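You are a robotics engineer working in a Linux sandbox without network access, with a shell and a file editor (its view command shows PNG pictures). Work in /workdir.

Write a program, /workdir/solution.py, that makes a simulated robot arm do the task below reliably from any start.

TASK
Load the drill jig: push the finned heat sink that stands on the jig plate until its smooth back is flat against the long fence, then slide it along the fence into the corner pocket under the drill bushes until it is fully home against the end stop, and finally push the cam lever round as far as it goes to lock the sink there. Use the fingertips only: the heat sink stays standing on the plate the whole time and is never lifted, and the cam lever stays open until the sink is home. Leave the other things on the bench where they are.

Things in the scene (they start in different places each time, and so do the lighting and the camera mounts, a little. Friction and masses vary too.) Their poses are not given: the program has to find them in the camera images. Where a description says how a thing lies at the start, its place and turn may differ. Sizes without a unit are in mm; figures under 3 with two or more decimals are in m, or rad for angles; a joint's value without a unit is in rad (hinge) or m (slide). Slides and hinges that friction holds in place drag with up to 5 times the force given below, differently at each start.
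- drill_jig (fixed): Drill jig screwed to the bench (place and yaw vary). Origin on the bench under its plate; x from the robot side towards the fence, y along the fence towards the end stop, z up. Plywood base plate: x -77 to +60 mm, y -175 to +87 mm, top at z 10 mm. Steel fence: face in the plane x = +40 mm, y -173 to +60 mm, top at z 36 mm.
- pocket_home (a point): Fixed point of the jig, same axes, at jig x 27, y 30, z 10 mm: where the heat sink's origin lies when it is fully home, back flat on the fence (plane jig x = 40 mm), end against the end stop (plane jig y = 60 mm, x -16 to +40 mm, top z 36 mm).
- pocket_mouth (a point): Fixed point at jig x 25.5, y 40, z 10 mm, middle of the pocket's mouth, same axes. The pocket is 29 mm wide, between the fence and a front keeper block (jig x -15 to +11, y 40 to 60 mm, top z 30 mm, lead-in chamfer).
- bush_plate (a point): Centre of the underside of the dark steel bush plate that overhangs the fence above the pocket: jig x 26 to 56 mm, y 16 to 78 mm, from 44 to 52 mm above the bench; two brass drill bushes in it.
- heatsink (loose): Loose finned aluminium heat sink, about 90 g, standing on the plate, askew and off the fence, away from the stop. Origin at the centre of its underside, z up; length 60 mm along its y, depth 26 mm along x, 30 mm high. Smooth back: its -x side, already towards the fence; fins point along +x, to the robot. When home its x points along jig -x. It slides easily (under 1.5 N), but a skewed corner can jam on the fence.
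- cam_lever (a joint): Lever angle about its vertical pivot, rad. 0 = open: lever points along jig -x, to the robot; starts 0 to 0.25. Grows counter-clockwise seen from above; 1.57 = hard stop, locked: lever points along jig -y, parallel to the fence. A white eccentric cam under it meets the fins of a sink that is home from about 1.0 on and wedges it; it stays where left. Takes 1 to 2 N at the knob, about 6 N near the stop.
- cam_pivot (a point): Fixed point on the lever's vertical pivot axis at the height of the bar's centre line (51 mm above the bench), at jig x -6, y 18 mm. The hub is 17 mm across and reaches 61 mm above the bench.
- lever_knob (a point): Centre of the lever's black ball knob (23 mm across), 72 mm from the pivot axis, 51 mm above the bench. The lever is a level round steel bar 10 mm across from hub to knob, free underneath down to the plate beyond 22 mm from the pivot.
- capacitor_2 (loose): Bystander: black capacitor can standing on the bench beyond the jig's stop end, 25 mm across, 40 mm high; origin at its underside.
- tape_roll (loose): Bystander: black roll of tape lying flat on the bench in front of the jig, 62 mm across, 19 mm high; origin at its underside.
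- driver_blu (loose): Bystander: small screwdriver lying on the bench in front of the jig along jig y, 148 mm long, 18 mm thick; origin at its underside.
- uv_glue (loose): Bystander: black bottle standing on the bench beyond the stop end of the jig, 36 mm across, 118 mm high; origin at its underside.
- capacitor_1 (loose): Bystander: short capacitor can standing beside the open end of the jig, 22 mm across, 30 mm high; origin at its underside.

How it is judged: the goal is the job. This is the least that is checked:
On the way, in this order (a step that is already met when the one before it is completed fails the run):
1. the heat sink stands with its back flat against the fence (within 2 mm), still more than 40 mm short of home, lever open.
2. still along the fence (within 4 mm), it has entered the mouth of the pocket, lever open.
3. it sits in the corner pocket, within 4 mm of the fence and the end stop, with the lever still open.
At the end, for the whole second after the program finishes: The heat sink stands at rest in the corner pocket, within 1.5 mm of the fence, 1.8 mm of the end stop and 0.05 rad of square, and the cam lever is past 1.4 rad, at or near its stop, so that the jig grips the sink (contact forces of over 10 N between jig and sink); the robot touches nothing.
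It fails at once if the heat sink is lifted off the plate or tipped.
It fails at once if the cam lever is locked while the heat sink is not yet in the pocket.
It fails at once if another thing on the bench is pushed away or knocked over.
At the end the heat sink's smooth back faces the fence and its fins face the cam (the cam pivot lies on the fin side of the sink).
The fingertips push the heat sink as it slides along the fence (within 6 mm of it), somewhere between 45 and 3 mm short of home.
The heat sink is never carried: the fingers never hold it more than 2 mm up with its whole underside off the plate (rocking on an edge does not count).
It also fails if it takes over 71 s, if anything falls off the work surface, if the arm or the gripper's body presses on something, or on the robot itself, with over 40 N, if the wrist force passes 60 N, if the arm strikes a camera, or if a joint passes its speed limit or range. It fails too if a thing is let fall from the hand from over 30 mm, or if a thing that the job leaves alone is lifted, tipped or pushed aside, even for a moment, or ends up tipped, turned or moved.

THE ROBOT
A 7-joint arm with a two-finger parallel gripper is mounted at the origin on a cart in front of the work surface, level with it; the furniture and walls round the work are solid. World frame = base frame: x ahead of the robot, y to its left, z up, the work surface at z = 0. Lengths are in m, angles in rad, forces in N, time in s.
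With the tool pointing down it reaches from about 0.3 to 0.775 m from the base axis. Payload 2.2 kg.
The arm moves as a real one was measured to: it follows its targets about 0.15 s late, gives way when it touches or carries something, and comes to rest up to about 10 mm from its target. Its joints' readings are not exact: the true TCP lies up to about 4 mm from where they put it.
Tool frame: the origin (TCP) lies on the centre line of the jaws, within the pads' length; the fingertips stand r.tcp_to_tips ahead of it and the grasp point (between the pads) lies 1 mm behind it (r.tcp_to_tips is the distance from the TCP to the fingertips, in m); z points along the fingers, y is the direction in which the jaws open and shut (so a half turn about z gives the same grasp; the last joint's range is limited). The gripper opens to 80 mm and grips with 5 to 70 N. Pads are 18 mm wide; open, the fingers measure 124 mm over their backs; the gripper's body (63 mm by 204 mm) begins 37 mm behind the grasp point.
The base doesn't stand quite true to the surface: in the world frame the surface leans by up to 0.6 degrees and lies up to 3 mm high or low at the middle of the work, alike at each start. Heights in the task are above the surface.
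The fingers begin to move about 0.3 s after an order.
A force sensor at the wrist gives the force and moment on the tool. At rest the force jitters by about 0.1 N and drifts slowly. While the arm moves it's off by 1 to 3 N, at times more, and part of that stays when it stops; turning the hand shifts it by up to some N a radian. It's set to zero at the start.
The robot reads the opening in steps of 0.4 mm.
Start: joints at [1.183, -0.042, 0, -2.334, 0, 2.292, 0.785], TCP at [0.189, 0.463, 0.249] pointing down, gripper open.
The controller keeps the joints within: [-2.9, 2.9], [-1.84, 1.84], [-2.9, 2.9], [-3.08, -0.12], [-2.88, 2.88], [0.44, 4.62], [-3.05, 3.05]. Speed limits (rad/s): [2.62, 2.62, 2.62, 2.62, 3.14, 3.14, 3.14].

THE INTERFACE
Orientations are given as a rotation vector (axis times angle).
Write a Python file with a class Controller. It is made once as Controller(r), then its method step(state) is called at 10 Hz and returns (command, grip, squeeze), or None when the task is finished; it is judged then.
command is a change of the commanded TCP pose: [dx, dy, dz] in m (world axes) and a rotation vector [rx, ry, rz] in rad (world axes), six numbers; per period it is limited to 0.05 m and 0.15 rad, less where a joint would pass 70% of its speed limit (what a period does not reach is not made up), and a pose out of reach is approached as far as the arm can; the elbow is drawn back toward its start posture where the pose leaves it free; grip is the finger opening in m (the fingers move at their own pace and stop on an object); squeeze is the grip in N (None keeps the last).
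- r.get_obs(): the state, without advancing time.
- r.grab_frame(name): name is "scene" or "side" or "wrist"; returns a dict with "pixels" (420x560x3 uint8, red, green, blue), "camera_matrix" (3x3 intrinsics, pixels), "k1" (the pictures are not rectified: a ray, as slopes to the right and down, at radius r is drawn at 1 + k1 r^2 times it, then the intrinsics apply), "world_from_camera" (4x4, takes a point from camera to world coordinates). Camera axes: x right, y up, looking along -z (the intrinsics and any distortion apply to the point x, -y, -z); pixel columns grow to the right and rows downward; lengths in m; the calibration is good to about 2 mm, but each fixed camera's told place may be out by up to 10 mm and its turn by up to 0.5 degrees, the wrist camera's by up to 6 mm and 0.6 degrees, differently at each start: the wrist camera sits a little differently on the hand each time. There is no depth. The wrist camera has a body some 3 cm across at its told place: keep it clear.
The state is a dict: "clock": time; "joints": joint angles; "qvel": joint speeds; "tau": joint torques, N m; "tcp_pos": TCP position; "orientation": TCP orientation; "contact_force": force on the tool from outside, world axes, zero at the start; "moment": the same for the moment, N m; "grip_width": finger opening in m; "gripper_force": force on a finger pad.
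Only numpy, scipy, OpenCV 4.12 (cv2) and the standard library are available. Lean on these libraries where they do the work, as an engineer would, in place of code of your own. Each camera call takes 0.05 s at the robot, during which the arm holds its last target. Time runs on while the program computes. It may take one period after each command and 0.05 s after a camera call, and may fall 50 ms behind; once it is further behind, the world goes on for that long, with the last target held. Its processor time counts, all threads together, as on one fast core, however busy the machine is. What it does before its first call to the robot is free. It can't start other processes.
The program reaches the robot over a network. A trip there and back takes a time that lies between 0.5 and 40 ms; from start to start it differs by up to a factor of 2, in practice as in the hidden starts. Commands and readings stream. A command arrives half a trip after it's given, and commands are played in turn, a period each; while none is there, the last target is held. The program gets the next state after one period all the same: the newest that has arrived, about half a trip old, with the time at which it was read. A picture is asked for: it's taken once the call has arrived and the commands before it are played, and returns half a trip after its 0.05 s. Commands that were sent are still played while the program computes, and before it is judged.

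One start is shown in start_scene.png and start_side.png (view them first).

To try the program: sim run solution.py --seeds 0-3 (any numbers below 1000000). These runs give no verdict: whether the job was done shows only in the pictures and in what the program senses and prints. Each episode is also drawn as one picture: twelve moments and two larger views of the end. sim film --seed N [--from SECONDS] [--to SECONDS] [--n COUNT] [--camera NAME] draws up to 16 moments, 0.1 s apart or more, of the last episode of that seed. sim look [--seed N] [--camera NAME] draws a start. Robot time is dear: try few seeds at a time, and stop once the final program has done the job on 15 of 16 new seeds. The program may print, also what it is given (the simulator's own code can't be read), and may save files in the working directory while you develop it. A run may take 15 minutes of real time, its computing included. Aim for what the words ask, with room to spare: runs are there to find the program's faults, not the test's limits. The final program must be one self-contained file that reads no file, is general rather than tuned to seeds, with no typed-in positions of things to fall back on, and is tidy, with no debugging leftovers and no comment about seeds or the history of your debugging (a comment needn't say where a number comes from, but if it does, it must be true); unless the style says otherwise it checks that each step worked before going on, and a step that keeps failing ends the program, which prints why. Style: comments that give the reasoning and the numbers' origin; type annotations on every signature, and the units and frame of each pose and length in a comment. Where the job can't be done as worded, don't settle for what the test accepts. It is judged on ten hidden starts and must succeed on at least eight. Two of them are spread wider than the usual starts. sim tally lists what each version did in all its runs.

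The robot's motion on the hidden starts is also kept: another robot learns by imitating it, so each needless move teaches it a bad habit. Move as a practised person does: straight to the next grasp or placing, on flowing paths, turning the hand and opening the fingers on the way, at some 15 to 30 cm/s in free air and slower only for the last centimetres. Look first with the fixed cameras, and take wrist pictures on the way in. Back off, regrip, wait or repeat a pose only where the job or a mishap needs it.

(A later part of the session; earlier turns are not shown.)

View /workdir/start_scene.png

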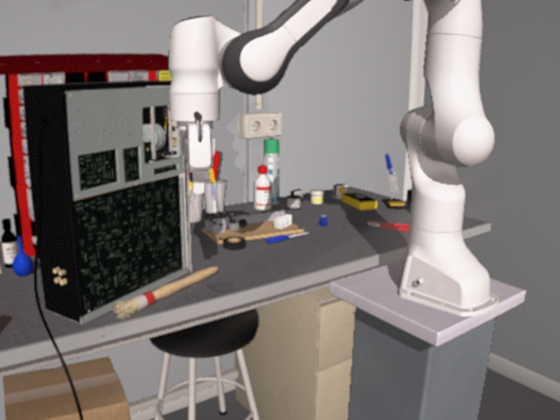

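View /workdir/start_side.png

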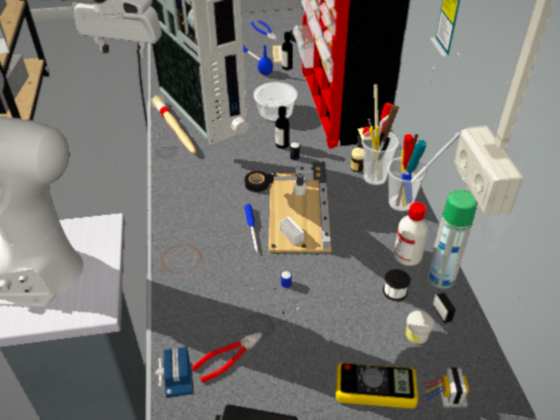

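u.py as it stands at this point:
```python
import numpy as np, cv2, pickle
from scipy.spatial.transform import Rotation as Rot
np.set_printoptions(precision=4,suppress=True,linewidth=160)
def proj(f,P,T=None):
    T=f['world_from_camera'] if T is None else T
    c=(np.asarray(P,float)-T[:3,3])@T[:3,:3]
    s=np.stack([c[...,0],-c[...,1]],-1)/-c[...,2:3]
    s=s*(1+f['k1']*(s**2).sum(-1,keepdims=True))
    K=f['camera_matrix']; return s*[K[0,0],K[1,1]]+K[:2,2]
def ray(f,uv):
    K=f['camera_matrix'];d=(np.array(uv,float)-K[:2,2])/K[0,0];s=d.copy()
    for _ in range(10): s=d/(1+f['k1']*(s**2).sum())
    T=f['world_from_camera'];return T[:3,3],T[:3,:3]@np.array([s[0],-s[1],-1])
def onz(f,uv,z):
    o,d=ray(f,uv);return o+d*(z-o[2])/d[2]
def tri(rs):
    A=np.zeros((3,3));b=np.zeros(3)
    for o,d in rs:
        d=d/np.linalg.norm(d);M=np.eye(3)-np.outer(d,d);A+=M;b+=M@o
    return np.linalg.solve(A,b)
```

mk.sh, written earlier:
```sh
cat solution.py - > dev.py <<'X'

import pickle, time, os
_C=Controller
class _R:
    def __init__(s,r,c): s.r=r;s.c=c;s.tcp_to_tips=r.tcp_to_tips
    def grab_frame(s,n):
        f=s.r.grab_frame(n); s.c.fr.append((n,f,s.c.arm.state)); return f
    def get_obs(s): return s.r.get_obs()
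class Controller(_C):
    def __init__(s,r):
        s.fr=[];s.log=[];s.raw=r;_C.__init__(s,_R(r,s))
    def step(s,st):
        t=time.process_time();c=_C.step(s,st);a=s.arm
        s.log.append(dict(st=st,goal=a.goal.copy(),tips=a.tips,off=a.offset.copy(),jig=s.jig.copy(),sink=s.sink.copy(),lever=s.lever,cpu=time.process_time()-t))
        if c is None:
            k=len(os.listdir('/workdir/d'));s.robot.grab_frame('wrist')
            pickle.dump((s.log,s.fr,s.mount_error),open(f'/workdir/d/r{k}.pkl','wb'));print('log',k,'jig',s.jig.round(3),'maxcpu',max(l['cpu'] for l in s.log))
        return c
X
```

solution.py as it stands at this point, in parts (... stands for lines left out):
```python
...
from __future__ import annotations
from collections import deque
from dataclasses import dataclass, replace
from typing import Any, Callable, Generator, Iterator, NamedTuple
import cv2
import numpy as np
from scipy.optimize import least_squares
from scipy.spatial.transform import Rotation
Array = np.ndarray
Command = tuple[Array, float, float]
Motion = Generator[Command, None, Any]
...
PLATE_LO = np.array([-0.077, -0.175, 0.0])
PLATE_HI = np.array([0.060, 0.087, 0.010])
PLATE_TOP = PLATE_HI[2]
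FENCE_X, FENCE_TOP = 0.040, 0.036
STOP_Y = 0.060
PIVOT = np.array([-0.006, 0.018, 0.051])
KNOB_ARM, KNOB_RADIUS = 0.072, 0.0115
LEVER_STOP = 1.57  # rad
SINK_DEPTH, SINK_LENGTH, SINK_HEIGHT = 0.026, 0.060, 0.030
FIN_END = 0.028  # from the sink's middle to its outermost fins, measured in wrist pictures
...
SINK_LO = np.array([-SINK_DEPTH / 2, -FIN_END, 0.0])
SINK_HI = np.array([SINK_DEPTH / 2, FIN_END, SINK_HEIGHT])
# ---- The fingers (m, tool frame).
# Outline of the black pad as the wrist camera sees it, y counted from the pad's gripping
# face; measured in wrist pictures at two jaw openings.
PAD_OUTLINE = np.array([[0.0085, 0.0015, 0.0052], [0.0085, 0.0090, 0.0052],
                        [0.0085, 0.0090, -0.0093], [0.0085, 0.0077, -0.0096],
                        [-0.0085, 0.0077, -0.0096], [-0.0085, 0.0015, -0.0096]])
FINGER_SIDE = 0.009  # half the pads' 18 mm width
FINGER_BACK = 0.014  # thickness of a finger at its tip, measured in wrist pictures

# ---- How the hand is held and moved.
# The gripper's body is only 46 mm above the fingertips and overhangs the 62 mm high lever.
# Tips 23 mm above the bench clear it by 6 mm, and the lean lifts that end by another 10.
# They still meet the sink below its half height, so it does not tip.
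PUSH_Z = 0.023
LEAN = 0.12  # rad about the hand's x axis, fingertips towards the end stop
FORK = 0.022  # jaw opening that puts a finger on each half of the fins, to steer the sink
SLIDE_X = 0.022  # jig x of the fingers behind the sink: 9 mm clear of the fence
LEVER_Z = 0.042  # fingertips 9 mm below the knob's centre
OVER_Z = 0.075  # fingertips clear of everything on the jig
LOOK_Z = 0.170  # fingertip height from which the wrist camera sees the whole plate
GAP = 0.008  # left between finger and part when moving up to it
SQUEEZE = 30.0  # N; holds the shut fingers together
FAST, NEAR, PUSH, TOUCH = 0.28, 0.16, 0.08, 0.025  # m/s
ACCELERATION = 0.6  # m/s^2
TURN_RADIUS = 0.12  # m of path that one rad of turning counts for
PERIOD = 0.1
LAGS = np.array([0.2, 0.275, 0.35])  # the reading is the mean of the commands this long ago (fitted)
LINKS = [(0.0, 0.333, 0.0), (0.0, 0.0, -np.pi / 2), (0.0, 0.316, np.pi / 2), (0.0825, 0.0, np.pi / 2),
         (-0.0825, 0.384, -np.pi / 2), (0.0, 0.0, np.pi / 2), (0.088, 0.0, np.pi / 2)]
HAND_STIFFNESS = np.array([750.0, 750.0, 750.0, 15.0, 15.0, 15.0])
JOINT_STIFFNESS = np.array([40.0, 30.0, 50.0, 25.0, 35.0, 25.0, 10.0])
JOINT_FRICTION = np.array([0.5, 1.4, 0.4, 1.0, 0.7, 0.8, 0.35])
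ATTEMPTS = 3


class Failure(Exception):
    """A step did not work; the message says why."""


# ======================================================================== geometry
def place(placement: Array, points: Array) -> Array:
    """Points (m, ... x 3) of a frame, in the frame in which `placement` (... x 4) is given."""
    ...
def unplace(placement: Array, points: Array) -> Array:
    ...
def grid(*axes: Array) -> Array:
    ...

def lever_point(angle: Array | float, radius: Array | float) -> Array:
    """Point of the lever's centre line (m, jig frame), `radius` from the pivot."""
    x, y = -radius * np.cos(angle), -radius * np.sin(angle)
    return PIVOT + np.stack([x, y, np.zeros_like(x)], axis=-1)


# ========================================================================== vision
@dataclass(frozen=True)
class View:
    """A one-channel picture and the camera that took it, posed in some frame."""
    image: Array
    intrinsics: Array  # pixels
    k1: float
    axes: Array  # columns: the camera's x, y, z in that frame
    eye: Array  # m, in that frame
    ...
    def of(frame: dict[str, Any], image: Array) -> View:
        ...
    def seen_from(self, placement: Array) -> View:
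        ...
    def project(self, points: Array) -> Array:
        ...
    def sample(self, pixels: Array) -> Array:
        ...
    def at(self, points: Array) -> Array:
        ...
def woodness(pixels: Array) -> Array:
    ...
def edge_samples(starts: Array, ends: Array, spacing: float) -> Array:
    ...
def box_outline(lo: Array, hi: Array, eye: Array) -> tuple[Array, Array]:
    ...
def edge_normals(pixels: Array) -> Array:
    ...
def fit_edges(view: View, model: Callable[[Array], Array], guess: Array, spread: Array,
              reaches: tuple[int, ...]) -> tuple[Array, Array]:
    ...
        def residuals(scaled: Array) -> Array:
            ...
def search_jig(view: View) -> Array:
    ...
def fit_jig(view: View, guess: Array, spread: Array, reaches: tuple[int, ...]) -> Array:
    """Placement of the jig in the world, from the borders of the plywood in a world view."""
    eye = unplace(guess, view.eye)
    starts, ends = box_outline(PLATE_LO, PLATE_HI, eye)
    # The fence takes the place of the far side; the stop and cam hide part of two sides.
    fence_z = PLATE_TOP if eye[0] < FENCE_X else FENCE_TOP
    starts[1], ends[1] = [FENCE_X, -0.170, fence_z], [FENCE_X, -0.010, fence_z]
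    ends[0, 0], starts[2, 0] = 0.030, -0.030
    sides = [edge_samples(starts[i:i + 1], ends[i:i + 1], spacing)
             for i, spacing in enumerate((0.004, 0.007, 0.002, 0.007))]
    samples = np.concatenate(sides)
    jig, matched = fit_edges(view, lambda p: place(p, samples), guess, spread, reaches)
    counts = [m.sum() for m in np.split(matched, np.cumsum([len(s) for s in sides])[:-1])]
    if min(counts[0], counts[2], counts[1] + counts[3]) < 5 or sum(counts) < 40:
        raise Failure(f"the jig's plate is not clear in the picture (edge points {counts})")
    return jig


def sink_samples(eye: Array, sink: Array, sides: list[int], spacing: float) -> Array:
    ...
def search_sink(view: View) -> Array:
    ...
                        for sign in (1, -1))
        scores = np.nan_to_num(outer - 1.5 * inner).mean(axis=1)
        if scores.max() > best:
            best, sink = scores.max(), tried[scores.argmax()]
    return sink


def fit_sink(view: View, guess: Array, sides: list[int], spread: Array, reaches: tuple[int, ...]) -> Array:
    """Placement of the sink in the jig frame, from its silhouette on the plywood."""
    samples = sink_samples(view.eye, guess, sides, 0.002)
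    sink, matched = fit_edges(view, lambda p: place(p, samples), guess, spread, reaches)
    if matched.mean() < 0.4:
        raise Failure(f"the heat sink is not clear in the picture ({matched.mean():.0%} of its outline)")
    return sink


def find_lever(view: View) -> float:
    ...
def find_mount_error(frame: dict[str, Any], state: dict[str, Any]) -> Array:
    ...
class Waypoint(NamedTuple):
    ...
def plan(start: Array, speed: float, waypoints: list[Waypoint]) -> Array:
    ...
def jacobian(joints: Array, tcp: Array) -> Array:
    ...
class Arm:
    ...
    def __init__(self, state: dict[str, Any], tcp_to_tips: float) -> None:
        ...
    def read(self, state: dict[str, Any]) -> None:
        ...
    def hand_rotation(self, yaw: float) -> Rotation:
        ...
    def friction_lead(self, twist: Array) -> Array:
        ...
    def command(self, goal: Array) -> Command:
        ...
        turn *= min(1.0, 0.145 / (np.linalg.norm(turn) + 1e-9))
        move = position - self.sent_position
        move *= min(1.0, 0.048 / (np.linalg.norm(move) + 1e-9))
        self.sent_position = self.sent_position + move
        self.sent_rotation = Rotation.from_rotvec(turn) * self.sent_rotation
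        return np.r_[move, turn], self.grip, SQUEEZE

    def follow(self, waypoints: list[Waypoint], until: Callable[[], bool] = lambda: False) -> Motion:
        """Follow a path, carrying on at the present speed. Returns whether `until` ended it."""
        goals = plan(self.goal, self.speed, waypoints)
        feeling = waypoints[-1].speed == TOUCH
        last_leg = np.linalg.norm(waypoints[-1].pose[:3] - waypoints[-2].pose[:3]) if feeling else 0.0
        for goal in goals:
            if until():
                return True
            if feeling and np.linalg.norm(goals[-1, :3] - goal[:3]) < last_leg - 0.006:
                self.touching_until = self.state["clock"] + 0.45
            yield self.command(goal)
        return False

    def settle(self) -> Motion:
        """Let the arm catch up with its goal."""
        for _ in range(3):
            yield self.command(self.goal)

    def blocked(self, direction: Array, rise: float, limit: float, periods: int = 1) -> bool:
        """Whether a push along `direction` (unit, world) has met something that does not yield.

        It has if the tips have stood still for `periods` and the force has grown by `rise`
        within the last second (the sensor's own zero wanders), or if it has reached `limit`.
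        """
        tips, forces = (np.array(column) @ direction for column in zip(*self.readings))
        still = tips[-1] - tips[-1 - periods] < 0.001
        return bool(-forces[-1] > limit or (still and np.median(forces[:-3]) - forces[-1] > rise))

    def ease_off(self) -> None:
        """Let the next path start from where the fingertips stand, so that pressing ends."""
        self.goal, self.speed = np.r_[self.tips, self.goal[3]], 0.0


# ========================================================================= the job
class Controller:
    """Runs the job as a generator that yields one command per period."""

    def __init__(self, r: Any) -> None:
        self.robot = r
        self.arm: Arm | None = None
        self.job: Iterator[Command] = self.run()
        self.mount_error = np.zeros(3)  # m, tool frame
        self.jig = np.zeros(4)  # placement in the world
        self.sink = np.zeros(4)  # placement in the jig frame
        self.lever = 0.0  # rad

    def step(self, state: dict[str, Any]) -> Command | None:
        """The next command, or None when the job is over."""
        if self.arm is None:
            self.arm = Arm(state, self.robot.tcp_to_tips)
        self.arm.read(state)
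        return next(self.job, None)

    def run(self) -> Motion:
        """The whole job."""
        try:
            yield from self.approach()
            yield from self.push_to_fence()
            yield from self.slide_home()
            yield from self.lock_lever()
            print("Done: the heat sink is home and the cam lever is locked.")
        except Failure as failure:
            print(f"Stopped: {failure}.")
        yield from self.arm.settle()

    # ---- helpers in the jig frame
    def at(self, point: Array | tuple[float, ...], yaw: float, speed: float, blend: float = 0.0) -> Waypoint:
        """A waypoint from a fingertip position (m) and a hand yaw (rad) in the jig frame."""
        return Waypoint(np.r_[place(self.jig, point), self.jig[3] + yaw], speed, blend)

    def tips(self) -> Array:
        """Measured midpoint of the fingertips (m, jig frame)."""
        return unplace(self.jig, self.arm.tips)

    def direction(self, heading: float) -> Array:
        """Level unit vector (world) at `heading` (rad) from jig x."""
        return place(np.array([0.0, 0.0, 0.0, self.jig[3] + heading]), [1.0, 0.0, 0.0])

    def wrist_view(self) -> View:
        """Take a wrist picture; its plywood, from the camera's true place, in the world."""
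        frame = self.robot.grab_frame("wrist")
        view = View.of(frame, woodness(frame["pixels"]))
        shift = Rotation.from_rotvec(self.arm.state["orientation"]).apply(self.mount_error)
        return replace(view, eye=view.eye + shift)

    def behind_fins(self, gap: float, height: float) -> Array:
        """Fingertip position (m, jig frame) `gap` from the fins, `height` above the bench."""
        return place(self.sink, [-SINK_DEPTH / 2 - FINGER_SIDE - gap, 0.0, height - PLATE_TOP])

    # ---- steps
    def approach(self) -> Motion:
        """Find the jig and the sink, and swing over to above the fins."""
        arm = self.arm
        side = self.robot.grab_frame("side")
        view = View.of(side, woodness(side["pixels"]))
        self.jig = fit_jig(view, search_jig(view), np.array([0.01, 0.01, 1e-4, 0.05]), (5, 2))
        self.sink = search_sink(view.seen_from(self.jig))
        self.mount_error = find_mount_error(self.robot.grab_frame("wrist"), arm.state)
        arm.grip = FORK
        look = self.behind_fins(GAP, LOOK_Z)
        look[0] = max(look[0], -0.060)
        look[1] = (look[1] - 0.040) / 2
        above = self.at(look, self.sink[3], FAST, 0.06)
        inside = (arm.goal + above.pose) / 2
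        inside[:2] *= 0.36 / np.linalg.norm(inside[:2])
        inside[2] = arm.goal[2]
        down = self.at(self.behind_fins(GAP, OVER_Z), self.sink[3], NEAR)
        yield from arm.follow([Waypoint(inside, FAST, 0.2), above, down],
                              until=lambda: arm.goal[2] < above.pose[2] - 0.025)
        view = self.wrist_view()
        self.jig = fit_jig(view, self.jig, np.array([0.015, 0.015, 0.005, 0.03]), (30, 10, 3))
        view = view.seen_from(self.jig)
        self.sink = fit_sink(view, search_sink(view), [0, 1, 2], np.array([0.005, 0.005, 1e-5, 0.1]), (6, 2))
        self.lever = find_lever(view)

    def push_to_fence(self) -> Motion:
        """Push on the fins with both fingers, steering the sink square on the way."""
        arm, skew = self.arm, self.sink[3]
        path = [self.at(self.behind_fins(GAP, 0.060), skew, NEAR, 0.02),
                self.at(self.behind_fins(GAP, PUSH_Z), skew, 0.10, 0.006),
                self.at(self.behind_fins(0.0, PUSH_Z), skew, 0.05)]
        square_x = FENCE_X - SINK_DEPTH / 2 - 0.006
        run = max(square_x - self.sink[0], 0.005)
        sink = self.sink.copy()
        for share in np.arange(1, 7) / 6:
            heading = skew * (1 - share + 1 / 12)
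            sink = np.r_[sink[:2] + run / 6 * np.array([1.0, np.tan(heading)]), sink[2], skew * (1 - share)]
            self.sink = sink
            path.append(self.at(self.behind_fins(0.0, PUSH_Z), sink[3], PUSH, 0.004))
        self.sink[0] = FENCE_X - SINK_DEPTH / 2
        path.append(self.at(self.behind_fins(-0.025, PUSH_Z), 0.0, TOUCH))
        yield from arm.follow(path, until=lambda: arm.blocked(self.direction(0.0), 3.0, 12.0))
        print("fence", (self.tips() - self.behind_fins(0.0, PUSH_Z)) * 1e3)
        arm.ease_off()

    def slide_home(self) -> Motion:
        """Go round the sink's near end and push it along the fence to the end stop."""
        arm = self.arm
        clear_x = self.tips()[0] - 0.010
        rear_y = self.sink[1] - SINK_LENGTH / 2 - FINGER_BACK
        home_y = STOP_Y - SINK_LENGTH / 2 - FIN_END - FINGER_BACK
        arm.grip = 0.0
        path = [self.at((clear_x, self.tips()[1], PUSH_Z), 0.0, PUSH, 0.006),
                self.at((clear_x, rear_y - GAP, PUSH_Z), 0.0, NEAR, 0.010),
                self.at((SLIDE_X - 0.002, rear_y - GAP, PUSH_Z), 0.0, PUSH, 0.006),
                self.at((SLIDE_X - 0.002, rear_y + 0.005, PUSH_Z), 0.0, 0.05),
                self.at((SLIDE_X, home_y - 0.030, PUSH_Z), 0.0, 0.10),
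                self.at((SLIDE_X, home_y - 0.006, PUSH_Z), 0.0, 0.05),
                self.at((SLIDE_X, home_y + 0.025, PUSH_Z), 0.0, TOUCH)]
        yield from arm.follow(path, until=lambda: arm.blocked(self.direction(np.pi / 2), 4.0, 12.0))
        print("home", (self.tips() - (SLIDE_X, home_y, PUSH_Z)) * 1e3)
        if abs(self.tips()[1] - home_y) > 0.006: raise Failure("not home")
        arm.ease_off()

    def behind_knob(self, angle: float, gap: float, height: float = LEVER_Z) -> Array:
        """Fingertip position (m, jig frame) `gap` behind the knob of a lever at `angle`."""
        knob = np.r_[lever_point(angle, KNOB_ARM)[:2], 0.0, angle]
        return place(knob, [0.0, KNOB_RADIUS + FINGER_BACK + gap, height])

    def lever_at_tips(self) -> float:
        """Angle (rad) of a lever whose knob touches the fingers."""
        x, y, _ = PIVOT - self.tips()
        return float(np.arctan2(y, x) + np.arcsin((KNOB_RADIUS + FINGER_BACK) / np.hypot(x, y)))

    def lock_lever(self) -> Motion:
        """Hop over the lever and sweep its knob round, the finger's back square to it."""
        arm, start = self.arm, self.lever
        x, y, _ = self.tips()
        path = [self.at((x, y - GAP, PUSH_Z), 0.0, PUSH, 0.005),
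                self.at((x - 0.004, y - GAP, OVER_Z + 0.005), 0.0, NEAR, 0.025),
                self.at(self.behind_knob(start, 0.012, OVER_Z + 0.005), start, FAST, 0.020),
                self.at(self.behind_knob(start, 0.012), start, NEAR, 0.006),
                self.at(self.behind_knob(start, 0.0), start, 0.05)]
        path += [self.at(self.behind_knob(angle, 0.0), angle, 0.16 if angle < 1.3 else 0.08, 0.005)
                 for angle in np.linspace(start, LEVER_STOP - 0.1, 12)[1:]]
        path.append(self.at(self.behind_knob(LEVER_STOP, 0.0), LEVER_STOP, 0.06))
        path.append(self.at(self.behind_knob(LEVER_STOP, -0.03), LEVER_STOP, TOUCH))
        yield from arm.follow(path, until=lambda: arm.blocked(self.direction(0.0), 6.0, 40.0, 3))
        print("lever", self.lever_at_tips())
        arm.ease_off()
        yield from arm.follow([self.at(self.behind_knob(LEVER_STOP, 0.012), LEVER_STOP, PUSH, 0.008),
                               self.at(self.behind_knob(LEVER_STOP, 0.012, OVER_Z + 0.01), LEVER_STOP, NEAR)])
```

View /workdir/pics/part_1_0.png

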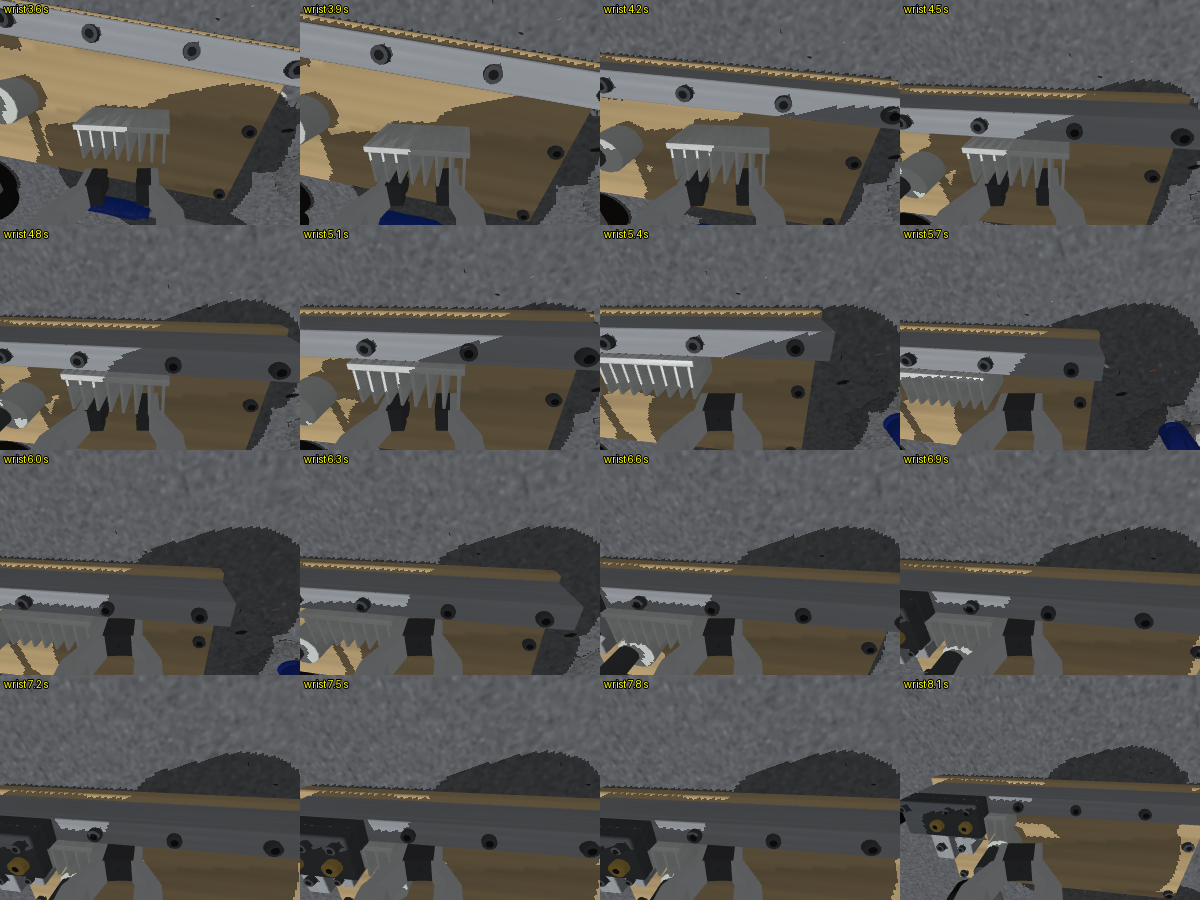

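```bash
cd /workdir; python3 - <<'E'
s=open('solution.py').read()
a=s.index('    def follow('); b=s.index('    def ease_off')
s=s[:a]+'''    def follow(self, waypoints: list[Waypoint], until: Callable[[], bool] = lambda: False) -> Motion:
        """Follow a path through free air, carrying on at the present speed."""
        for goal in plan(self.goal, self.speed, waypoints):
            if until():
                return
            yield self.command(goal)

    def press(self, waypoints: list[Waypoint], heading: float, rise: float, limit: float) -> Motion:
        """Follow a path, then feel on along `heading` (rad from world x) for a hard stop.

        The stop is expected just past the last waypoint. It is met when the tips stand
        still while the force grows by `rise` (N) over that of the last second; a rise is
        used because the sensor's zero wanders. A force of `limit` (N) ends the move anywhere.
        Returns whether anything stopped it, and leaves the goal where the tips stand.
        """
        direction = np.array([np.cos(heading), np.sin(heading), 0.0])
        end = waypoints[-1].pose
        beyond = Waypoint(end + np.r_[FEEL * direction, 0.0], TOUCH)
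        stopped = False
        for goal in plan(self.goal, self.speed, waypoints + [beyond]):
            tips, forces = (np.array(column) for column in zip(*self.readings))
            ahead = (goal - end)[:3] @ direction
            feeling = ahead > SHORT and np.linalg.norm((goal - end)[:3] - ahead * direction) < 1e-4
            still = (tips[-1] - tips[-3]) @ direction < 0.001
            grown = (np.median(forces[:-3], axis=0) - forces[-1]) @ direction > rise
            stopped = np.linalg.norm(forces[-1]) > limit or (feeling and still and grown)
            if feeling or stopped:
                self.touching_until = self.state["clock"] + LAGS[-1] + PERIOD
            if stopped:
                break
            yield self.command(goal)
        self.goal, self.speed = np.r_[self.tips, self.goal[3]], 0.0
        return stopped

    def settle(self) -> Motion:
        """Let the arm catch up with its goal."""
        for _ in range(3):
            yield self.command(self.goal)
'''+s[s.index('\n\n# ========================================================================= the job'):]
a=s.index('    def run(self)')
s=s[:a]+'''    def run(self) -> Motion:
        """The whole job."""
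        try:
            yield from self.approach()
            yield from self.persist("loading the sink", self.load_sink)
            yield from self.persist("locking the lever", self.lock_lever)
            print("Done: the heat sink is home and the cam lever is locked.")
        except Failure as failure:
            print(f"Stopped: {failure}.")
            yield from self.arm.settle()

    def persist(self, name: str, step: Callable[[bool], Motion]) -> Motion:
        """Try a step until it works, telling it whether it is being tried again."""
        for attempt in range(ATTEMPTS):
            try:
                return (yield from step(attempt > 0))
            except Failure as failure:
                print(f"Attempt {attempt + 1} at {name} failed: {failure}.")
        raise Failure(f"{name} failed {ATTEMPTS} times")

    # ---- places, all in the jig frame
    def at(self, point: Array | tuple[float, ...], yaw: float, speed: float, blend: float = 0.0) -> Waypoint:
        """A waypoint from a fingertip position (m) and a hand yaw (rad) in the jig frame."""
        return Waypoint(np.r_[place(self.jig, point), self.jig[3] + yaw], speed, blend)

    def tips(self) -> Array:
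        """Measured midpoint of the fingertips (m, jig frame)."""
        return unplace(self.jig, self.arm.tips)

    def back_off(self, heading: float, gap: float, height: float) -> list[Waypoint]:
        """Path out of a push along `heading` (rad, jig): back by `gap`, up to `height` (m).

        Going back first keeps the pads from lifting what they were pressing on.
        """
        yaw = self.arm.goal[3] - self.jig[3]
        back = self.tips() - gap * np.array([np.cos(heading), np.sin(heading), 0.0])
        return [self.at(back, yaw, PUSH, 0.6 * gap), self.at((*back[:2], height), yaw, NEAR, 0.025)]

    # ---- looking
    def wrist_view(self) -> View:
        """Take a wrist picture: its plywood, seen from the camera's true place in the world."""
        frame = self.robot.grab_frame("wrist")
        view = View.of(frame, woodness(frame["pixels"]))
        return replace(view, eye=view.eye + self.arm.rotation.apply(self.mount_error))

    def survey(self) -> None:
        """Measure jig, sink and lever in a wrist picture taken from about LOOK_Z."""
        view = self.wrist_view()
        # The first guess carries the side camera's error: 10 mm and 0.5 degrees at 1.3 m.
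        self.jig = fit_jig(view, self.jig, np.array([0.015, 0.015, 0.005, 0.03]), (30, 10, 3))
        view = view.seen_from(self.jig)
        self.sink = fit_sink(view, search_sink(view))
        self.lever = find_lever(view)
        if self.lever > 0.5:
            raise Failure(f"the lever is not open but at {self.lever:.2f} rad")

    def approach(self) -> Motion:
        """Find jig and sink with the side camera and swing over, up to where the hand dives."""
        arm = self.arm
        side = self.robot.grab_frame("side")
        view = View.of(side, woodness(side["pixels"]))
        self.jig = fit_jig(view, search_jig(view), np.array([0.01, 0.01, 1e-4, 0.05]), (5, 2))
        self.sink = search_sink(view.seen_from(self.jig))
        # The wide open fingers of the start give the longest baseline.
        self.mount_error = find_mount_error(self.robot.grab_frame("wrist"), arm.state)
        arm.grip = FORK
        skew, down = self.sink[3], behind_fins(self.sink, GAP, OVER_Z)
        # The path passes a little nearer the jig's middle, to get all of it in the picture.
        above = self.at((max(down[0], -0.060), (down[1] - 0.040) / 2, LOOK_Z), skew, FAST, 0.06)
        # Bowing towards the base keeps the wide hand away from tall things beside the start.
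        bow = (arm.goal + above.pose) / 2
        bow[:2] *= BOW_RADIUS / np.linalg.norm(bow[:2])
        bow[2] = arm.goal[2]
        # The arm, being late, is at the look height when its goal is 25 mm below it.
        yield from arm.follow([Waypoint(bow, FAST, 0.2), above, self.at(down, skew, NEAR)],
                              until=lambda: arm.goal[2] < above.pose[2] - 0.025)

    # ---- the sink
    def load_sink(self, again: bool) -> Motion:
        """Measure the sink and push it home; after a mishap, go up for a fresh look first."""
        if again:
            rise = self.back_off(self.pushing, GAP, OVER_Z) if self.tips()[2] < OVER_Z else []
            yield from self.arm.follow(rise + [self.at((-0.050, -0.050, LOOK_Z), 0.0, FAST)])
            self.arm.grip = FORK
            yield from self.arm.settle()
        self.survey()
        yield from self.push_to_fence()
        yield from self.slide_home()

    def push(self, path: list[Waypoint], heading: float, rise: float, limit: float) -> Motion:
        """`Arm.press` with the heading (rad) in the jig frame."""
        self.pushing = heading
        return (yield from self.arm.press(path, self.jig[3] + heading, rise, limit))

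    def push_to_fence(self) -> Motion:
        """Push on the fins with both fingers, steering the sink square before it lands."""
        x, y, z, skew = self.sink
        path = [self.at(behind_fins(self.sink, GAP, OVER_Z), skew, NEAR, 0.02),
                self.at(behind_fins(self.sink, GAP, PUSH_Z), skew, 0.10, 0.006),
                self.at(behind_fins(self.sink, 0.0, PUSH_Z), skew, MEET)]
        # The sink drives like a cart, on an arc and then straight. On a radius over half its
        # length, its leading corner cannot reach the fence, and jam, before it is square.
        flat_x = FENCE_X - SINK_DEPTH / 2
        room = max(flat_x - SHORT - x, 0.0)
        radius = np.copysign(min(SINK_LENGTH, room / (abs(np.sin(skew)) + 1e-6)), skew)
        for angle in np.linspace(skew, 0.0, 2 + int(abs(skew) / 0.1))[1:]:
            sink = np.array([x + radius * (np.sin(skew) - np.sin(angle)),
                             y + radius * (np.cos(angle) - np.cos(skew)), z, angle])
            path.append(self.at(behind_fins(sink, 0.0, PUSH_Z), angle, PUSH, 0.003))
        self.sink = np.r_[flat_x, sink[1:]]
        path.append(self.at(behind_fins(self.sink, SHORT, PUSH_Z), 0.0, PUSH))
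        stopped = yield from self.push(path, 0.0, SINK_RISE, SINK_LIMIT)
        error = self.tips() - behind_fins(self.sink, 0.0, PUSH_Z)
        print("fence", error * 1e3, x, y, skew, self.lever)
        if not stopped or abs(error[0]) > TOLERANCE:
            raise Failure(f"the push to the fence ended {error[0] * 1000:+.0f} mm from its place")

    def slide_home(self) -> Motion:
        """Go round the sink's near end and push it along the fence to the end stop."""
        x, y, _ = self.tips()
        clear_x = x - 0.010  # a finger that brushed the fins would drag the sink along
        rear_y = self.sink[1] - SINK_LENGTH / 2 - FINGER_BACK
        home_y = STOP_Y - SINK_LENGTH - FINGER_BACK
        self.arm.grip = 0.0
        # Pushing on the fin side of the middle turns the sink's nose to the fence, and
        # edging 2 mm over on the way keeps its tail there too.
        line_x = SLIDE_X
        path = [self.at((clear_x, y, PUSH_Z), 0.0, PUSH, 0.006),
                self.at((clear_x, rear_y - GAP, PUSH_Z), 0.0, NEAR, 0.010),
                self.at((line_x - 0.002, rear_y - GAP, PUSH_Z), 0.0, PUSH, 0.006),
                self.at((line_x - 0.002, rear_y + 0.003, PUSH_Z), 0.0, MEET),
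                self.at((line_x, home_y - 0.025, PUSH_Z), 0.0, PUSH)]  # the pocket's mouth
        for _ in range(ATTEMPTS):
            path.append(self.at((SLIDE_X, home_y - SHORT, PUSH_Z), 0.0, MEET))
            stopped = yield from self.push(path, np.pi / 2, SINK_RISE, SINK_LIMIT)
            x, y, _ = self.tips()
            print("home", (self.tips() - (SLIDE_X, home_y, PUSH_Z)) * 1e3)
            if not stopped or y > home_y + TOLERANCE or abs(x - SLIDE_X) > 0.010:
                raise Failure("the fingers lost the sink on the way along the fence")
            if y > home_y - TOLERANCE:
                return
            # Jammed: let go, and push from further out on the fins to turn the nose back in.
            print(f"The sink jammed {(home_y - y) * 1000:.0f} mm short of home.")
            line_x -= 0.003
            path = [self.at((x, y - GAP, PUSH_Z), 0.0, PUSH, 0.002),
                    self.at((line_x, y - GAP, PUSH_Z), 0.0, MEET, 0.002),
                    self.at((line_x, y, PUSH_Z), 0.0, MEET)]
        raise Failure("the sink keeps jamming")

    # ---- the lever
    def lock_lever(self, again: bool) -> Motion:
        """Hop over the lever, sweep its knob round to the stop, let go and check it."""
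        start = min(self.lever, LEVER_STOP - 0.2)
        path = [] if again else self.back_off(np.pi / 2, GAP, OVER_Z)
        # The knob gives the most leverage; the hand turns with it to keep a flat face on it.
        path += [self.at(behind_knob(start, KNOB_GAP, OVER_Z), start, FAST, 0.020),
                 self.at(behind_knob(start, KNOB_GAP, LEVER_Z), start, NEAR, 0.006),
                 self.at(behind_knob(start, 0.0, LEVER_Z), start, MEET)]
        path += [self.at(behind_knob(angle, 0.0, LEVER_Z), angle, NEAR if angle < 1.3 else PUSH, 0.004)
                 for angle in np.linspace(start, LEVER_STOP - 0.15, 12)[1:]]
        path.append(self.at(behind_knob(LEVER_STOP, SHORT, LEVER_Z), LEVER_STOP, PUSH))
        stopped = yield from self.push(path, LEVER_STOP - np.pi / 2, LEVER_RISE, LEVER_LIMIT)
        print("lever", (self.tips() - behind_knob(LEVER_STOP, 0.0, LEVER_Z)) * 1e3)
        heading = self.arm.goal[3] - self.jig[3] - np.pi / 2
        yield from self.arm.follow(self.back_off(heading, 0.018, OVER_Z))
        yield from self.arm.settle()
        self.lever = find_lever(self.wrist_view().seen_from(self.jig))
        print("seen", self.lever)
        if not stopped or self.lever < LEVER_STOP - 0.1:  # a picture gives the angle to 0.05 rad
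            raise Failure(f"the lever stands at {self.lever:.2f} rad and has not met its stop")
'''
s=s.replace('''        self.lever = 0.0  # rad
''','''        self.lever = 0.0  # rad
        self.pushing = 0.0  # rad from jig x: direction of the latest push
''')
s=s.replace('''

# ========================================================================== vision''','''

def behind_fins(sink: Array, gap: float, height: float) -> Array:
    """Fingertip position (m, jig frame) `gap` from the fins of a sink placed on the jig."""
    return place(sink, [-SINK_DEPTH / 2 - FINGER_SIDE - gap, 0.0, height - sink[2]])


def behind_knob(angle: float, gap: float, height: float) -> Array:
    """Fingertip position (m, jig frame) `gap` behind the knob of a lever at `angle`."""
    knob = np.r_[lever_point(angle, KNOB_ARM)[:2], 0.0, angle]
    return place(knob, [0.0, KNOB_RADIUS + FINGER_BACK + gap, height])


# ========================================================================== vision''')
s=s.replace('''def fit_sink(view: View, guess: Array, sides: list[int], spread: Array, reaches: tuple[int, ...]) -> Array:
    """Placement of the sink in the jig frame, from its silhouette on the plywood."""
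    samples = sink_samples(view.eye, guess, sides, 0.002)
    sink, matched = fit_edges(view, lambda p: place(p, samples), guess, spread, reaches)
''','''def fit_sink(view: View, guess: Array) -> Array:
    """Placement of the sink in the jig frame, from its silhouette in a jig view."""
    samples = sink_samples(view.eye, guess, [0, 1, 2], 0.002)  # the fin side is too ragged
    spread = np.array([0.005, 0.005, 1e-5, 0.1])  # it stands on the plate, so z is known
    sink, matched = fit_edges(view, lambda p: place(p, samples), guess, spread, (6, 2))
''')
a=s.index('FINGER_BACK = ');b=s.index('class Failure')
s=s[:a]+'''FINGER_BACK = 0.015  # thickness of a finger at its tip, measured by touch on the end stop

# ---- Where the fingertips go (m, jig frame) and how the hand is held.
# The gripper's body is only 46 mm above the fingertips and overhangs the 62 mm high knob.
# Tips at 24 mm clear that by 8 mm, the lean lifts that end of the body by another 10 mm,
# and the tips still meet the sink below its half height, so that it does not tip.
PUSH_Z = 0.024
LEAN = 0.12  # rad about the tool's x axis, fingertips towards the end stop
FORK = 0.022  # jaw opening that puts a finger on each half of the fins, to steer the sink
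SLIDE_X = 0.022  # behind the sink's end, the fingers' sides 9 mm clear of the fence
LEVER_Z = 0.042  # 9 mm below the knob's centre, which then meets the flat of the finger
OVER_Z = 0.078  # 16 mm above the highest part of the jig
LOOK_Z = 0.170  # from here the wrist camera sees the whole plate
BOW_RADIUS = 0.36  # from the base axis (world), near the inner edge of the arm's reach
GAP, KNOB_GAP = 0.008, 0.012  # left on coming down beside a part; the arm strays up to 6 mm

# ---- Feeling for a hard stop.
SHORT = 0.005  # m before the expected stop at which the slow feeling begins
FEEL = 0.045  # m that the goal may go on from there; the arm gives about 1.2 mm per N
TOLERANCE = 0.005  # m between felt and expected stop; a jam at the pocket is far more
SINK_RISE, SINK_LIMIT = 4.0, 16.0  # N; the sink drags 1.5 N and the sensor errs by 3 N
LEVER_RISE, LEVER_LIMIT = 8.0, 38.0  # N; above the cam's 6 N, well below the wrist's 60 N
SQUEEZE = 30.0  # N, holds the shut fingers together
ATTEMPTS = 3

# ---- Pace.
FAST, NEAR = 0.28, 0.16  # m/s in free air, and close over the jig
PUSH, MEET, TOUCH = 0.08, 0.05, 0.025  # m/s pushing, meeting a loose part, meeting a stop
ACCELERATION = 0.6  # m/s^2
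TURN_RADIUS = 0.12  # m of path that one rad of turning counts for
PERIOD = 0.1  # s

# ---- The arm.
# Modified Denavit-Hartenberg a (m), d (m), alpha (rad) of a Franka arm; checked against
# the TCP that the robot reports.
LINKS = [(0.0, 0.333, 0.0), (0.0, 0.0, -np.pi / 2), (0.0, 0.316, np.pi / 2), (0.0825, 0.0, np.pi / 2),
         (-0.0825, 0.384, -np.pi / 2), (0.0, 0.0, np.pi / 2), (0.088, 0.0, np.pi / 2)]
# A model of springs at the hand (N/m, N m/rad) and at the joints (N m/rad). The springs are
# assumed; the friction (N m) and the lags were chosen to match logged moves of this arm.
HAND_STIFFNESS = np.array([750.0, 750.0, 750.0, 15.0, 15.0, 15.0])
JOINT_STIFFNESS = np.array([40.0, 30.0, 50.0, 25.0, 35.0, 25.0, 10.0])
JOINT_FRICTION = np.array([0.5, 1.4, 0.4, 1.0, 0.7, 0.8, 0.35])
LAGS = np.array([0.2, 0.275, 0.35])  # s; a reading is the mean of the aims this long ago


'''+s[b:]
s=s.replace("counts = [m.sum() for","counts = [int(m.sum()) for")
open('solution.py','w').write(s)
E
cat > ends.py <<'E'
from u import *; import solution as S, sys
o=[]
for k in sys.argv[1:]:
    log,fr,e=pickle.load(open(f'd/r{k}.pkl','rb'));j=log[-1]['jig'];row=[]
    ws=[x for x in fr if x[0]=='wrist']
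    for n,f,st in(ws[1],ws[-1]):
        im=f['pixels'][...,::-1].copy();v=S.View.of(f,im);v=S.replace(v,eye=v.eye+Rot.from_rotvec(st['orientation']).apply(e)).seen_from(j)
        P=[[-77,-175,10],[-77,87,10],[40,-173,36],[26,16,52],[56,16,52],[-6,18,61]]
        P=np.array(P)/1e3
        if not row:
            l=[l for l in log if l['st']['clock']>=st['clock']][0]
            s=S.fit_sink(S.replace(v,image=S.woodness(f['pixels'])),S.search_sink(S.replace(v,image=S.woodness(f['pixels']))))
            P=np.r_[P,S.place(s,S.grid([-.013,.013],[-.03,.03],[.03])),[S.lever_point(l['lever'],.072)]]
        else: P=np.r_[P,S.grid([.014,.04],[0,.002],[.04]),[S.lever_point(1.57,.072)]]
        for u in v.project(P): cv2.circle(im,tuple(np.round(u).astype(int)),2,(0,0,255),-1)
        cv2.putText(im,k,(5,20),0,.7,(0,255,0),2);row.append(im)
    o.append(np.vstack(row))
while len(o)%4:o.append(o[0]*0)
cv2.imwrite('m.png',np.vstack([np.hstack(o[i:i+4]) for i in range(0,len(o),4)]))
E
sh mk.sh; sim run dev.py --seeds 1-4; python3 ends.py 7 8 9 10
```

View /workdir/m.png

```text
seed 1: ran (15.09 s)
  peaks (forces smoothed over 0.04 s; joint_speed as a share of its limit): {'wrist_N': 19.56, 'joint_speed': 0.33}
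  printed:
    fence [-0.11379712  0.27858566 -1.06641165] -0.04036204756285026 -0.07168566613210149 -0.4013172327850696 0.12000000000000025
    home [-1.59728369  1.89761743  0.15641831]
    lever [-0.98002832 -1.04429812  3.5277445 ]
    seen 1.5700000000000016
    Done: the heat sink is home and the cam lever is locked.
    log 9 jig [ 0.546  0.14  -0.001  0.365] maxcpu 0.19374878500000003
seed 2: ran (15.5 s)
  peaks (forces smoothed over 0.04 s; joint_speed as a share of its limit): {'wrist_N': 21.66, 'joint_speed': 0.35}
  printed:
    fence [ 0.06636447 -0.38361899 -1.03126423] -0.022158153143630867 -0.1277273019815592 -0.00299458814743252 0.0700000000000002
    home [-0.74755428  4.77076915  0.5784429 ]
    lever [-1.52179467  0.59220476  3.0788    ]
    seen 1.5700000000000016
    Done: the heat sink is home and the cam lever is locked.
    log 8 jig [ 0.566  0.116 -0.001  0.111] maxcpu 0.17742553799999994
seed 3: ran (15.59 s)
  peaks (forces smoothed over 0.04 s; joint_speed as a share of its limit): {'wrist_N': 20.63, 'joint_speed': 0.34}
  printed:
    fence [ 0.00847302  0.5942479  -0.7168287 ] -0.02245603200640539 -0.12245713499871003 -0.23623192297642662 0.1800000000000003
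    home [-1.16184457  1.75324569  0.15616953]
    lever [-0.8445897  -0.94604015  2.93955044]
    seen 1.5700000000000016
    Done: the heat sink is home and the cam lever is locked.
    log 7 jig [ 0.565  0.046 -0.     0.069] maxcpu 0.16307603199999998
seed 4: ran (15.14 s, 0.05 s of it while the program computed)
  peaks (forces smoothed over 0.04 s; joint_speed as a share of its limit): {'wrist_N': 19.38, 'joint_speed': 0.38}
  printed:
    fence [-0.09245761  1.6967978  -0.86918251] -0.03007907580425391 -0.10441566979147365 -0.3550808567404854 0.21000000000000033
    home [ 0.22737141  0.98832915 -0.49600541]
    lever [-0.65093674 -0.69402788  1.78873098]
    seen 1.5800000000000016
    Done: the heat sink is home and the cam lever is locked.
    log 7 jig [ 0.517  0.157 -0.001 -0.327] maxcpu 0.16175157399999995
seed 1 drawn, picture: /workdir/pics/film_11_1.png
seed 2 drawn, picture: /workdir/pics/film_11_2.png
seed 3 drawn, picture: /workdir/pics/film_11_3.png
seed 4 drawn, picture: /workdir/pics/film_11_4.png
4 run
Traceback (most recent call last):
  File "/workdir/ends.py", line 4, in <module>
    log,fr,e=pickle.load(open(f'd/r{k}.pkl','rb'));j=log[-1]['jig'];row=[]
                         ~~~~^^^^^^^^^^^^^^^^^^^^
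FileNotFoundError: [Errno 2] No such file or directory: 'd/r10.pkl'
```

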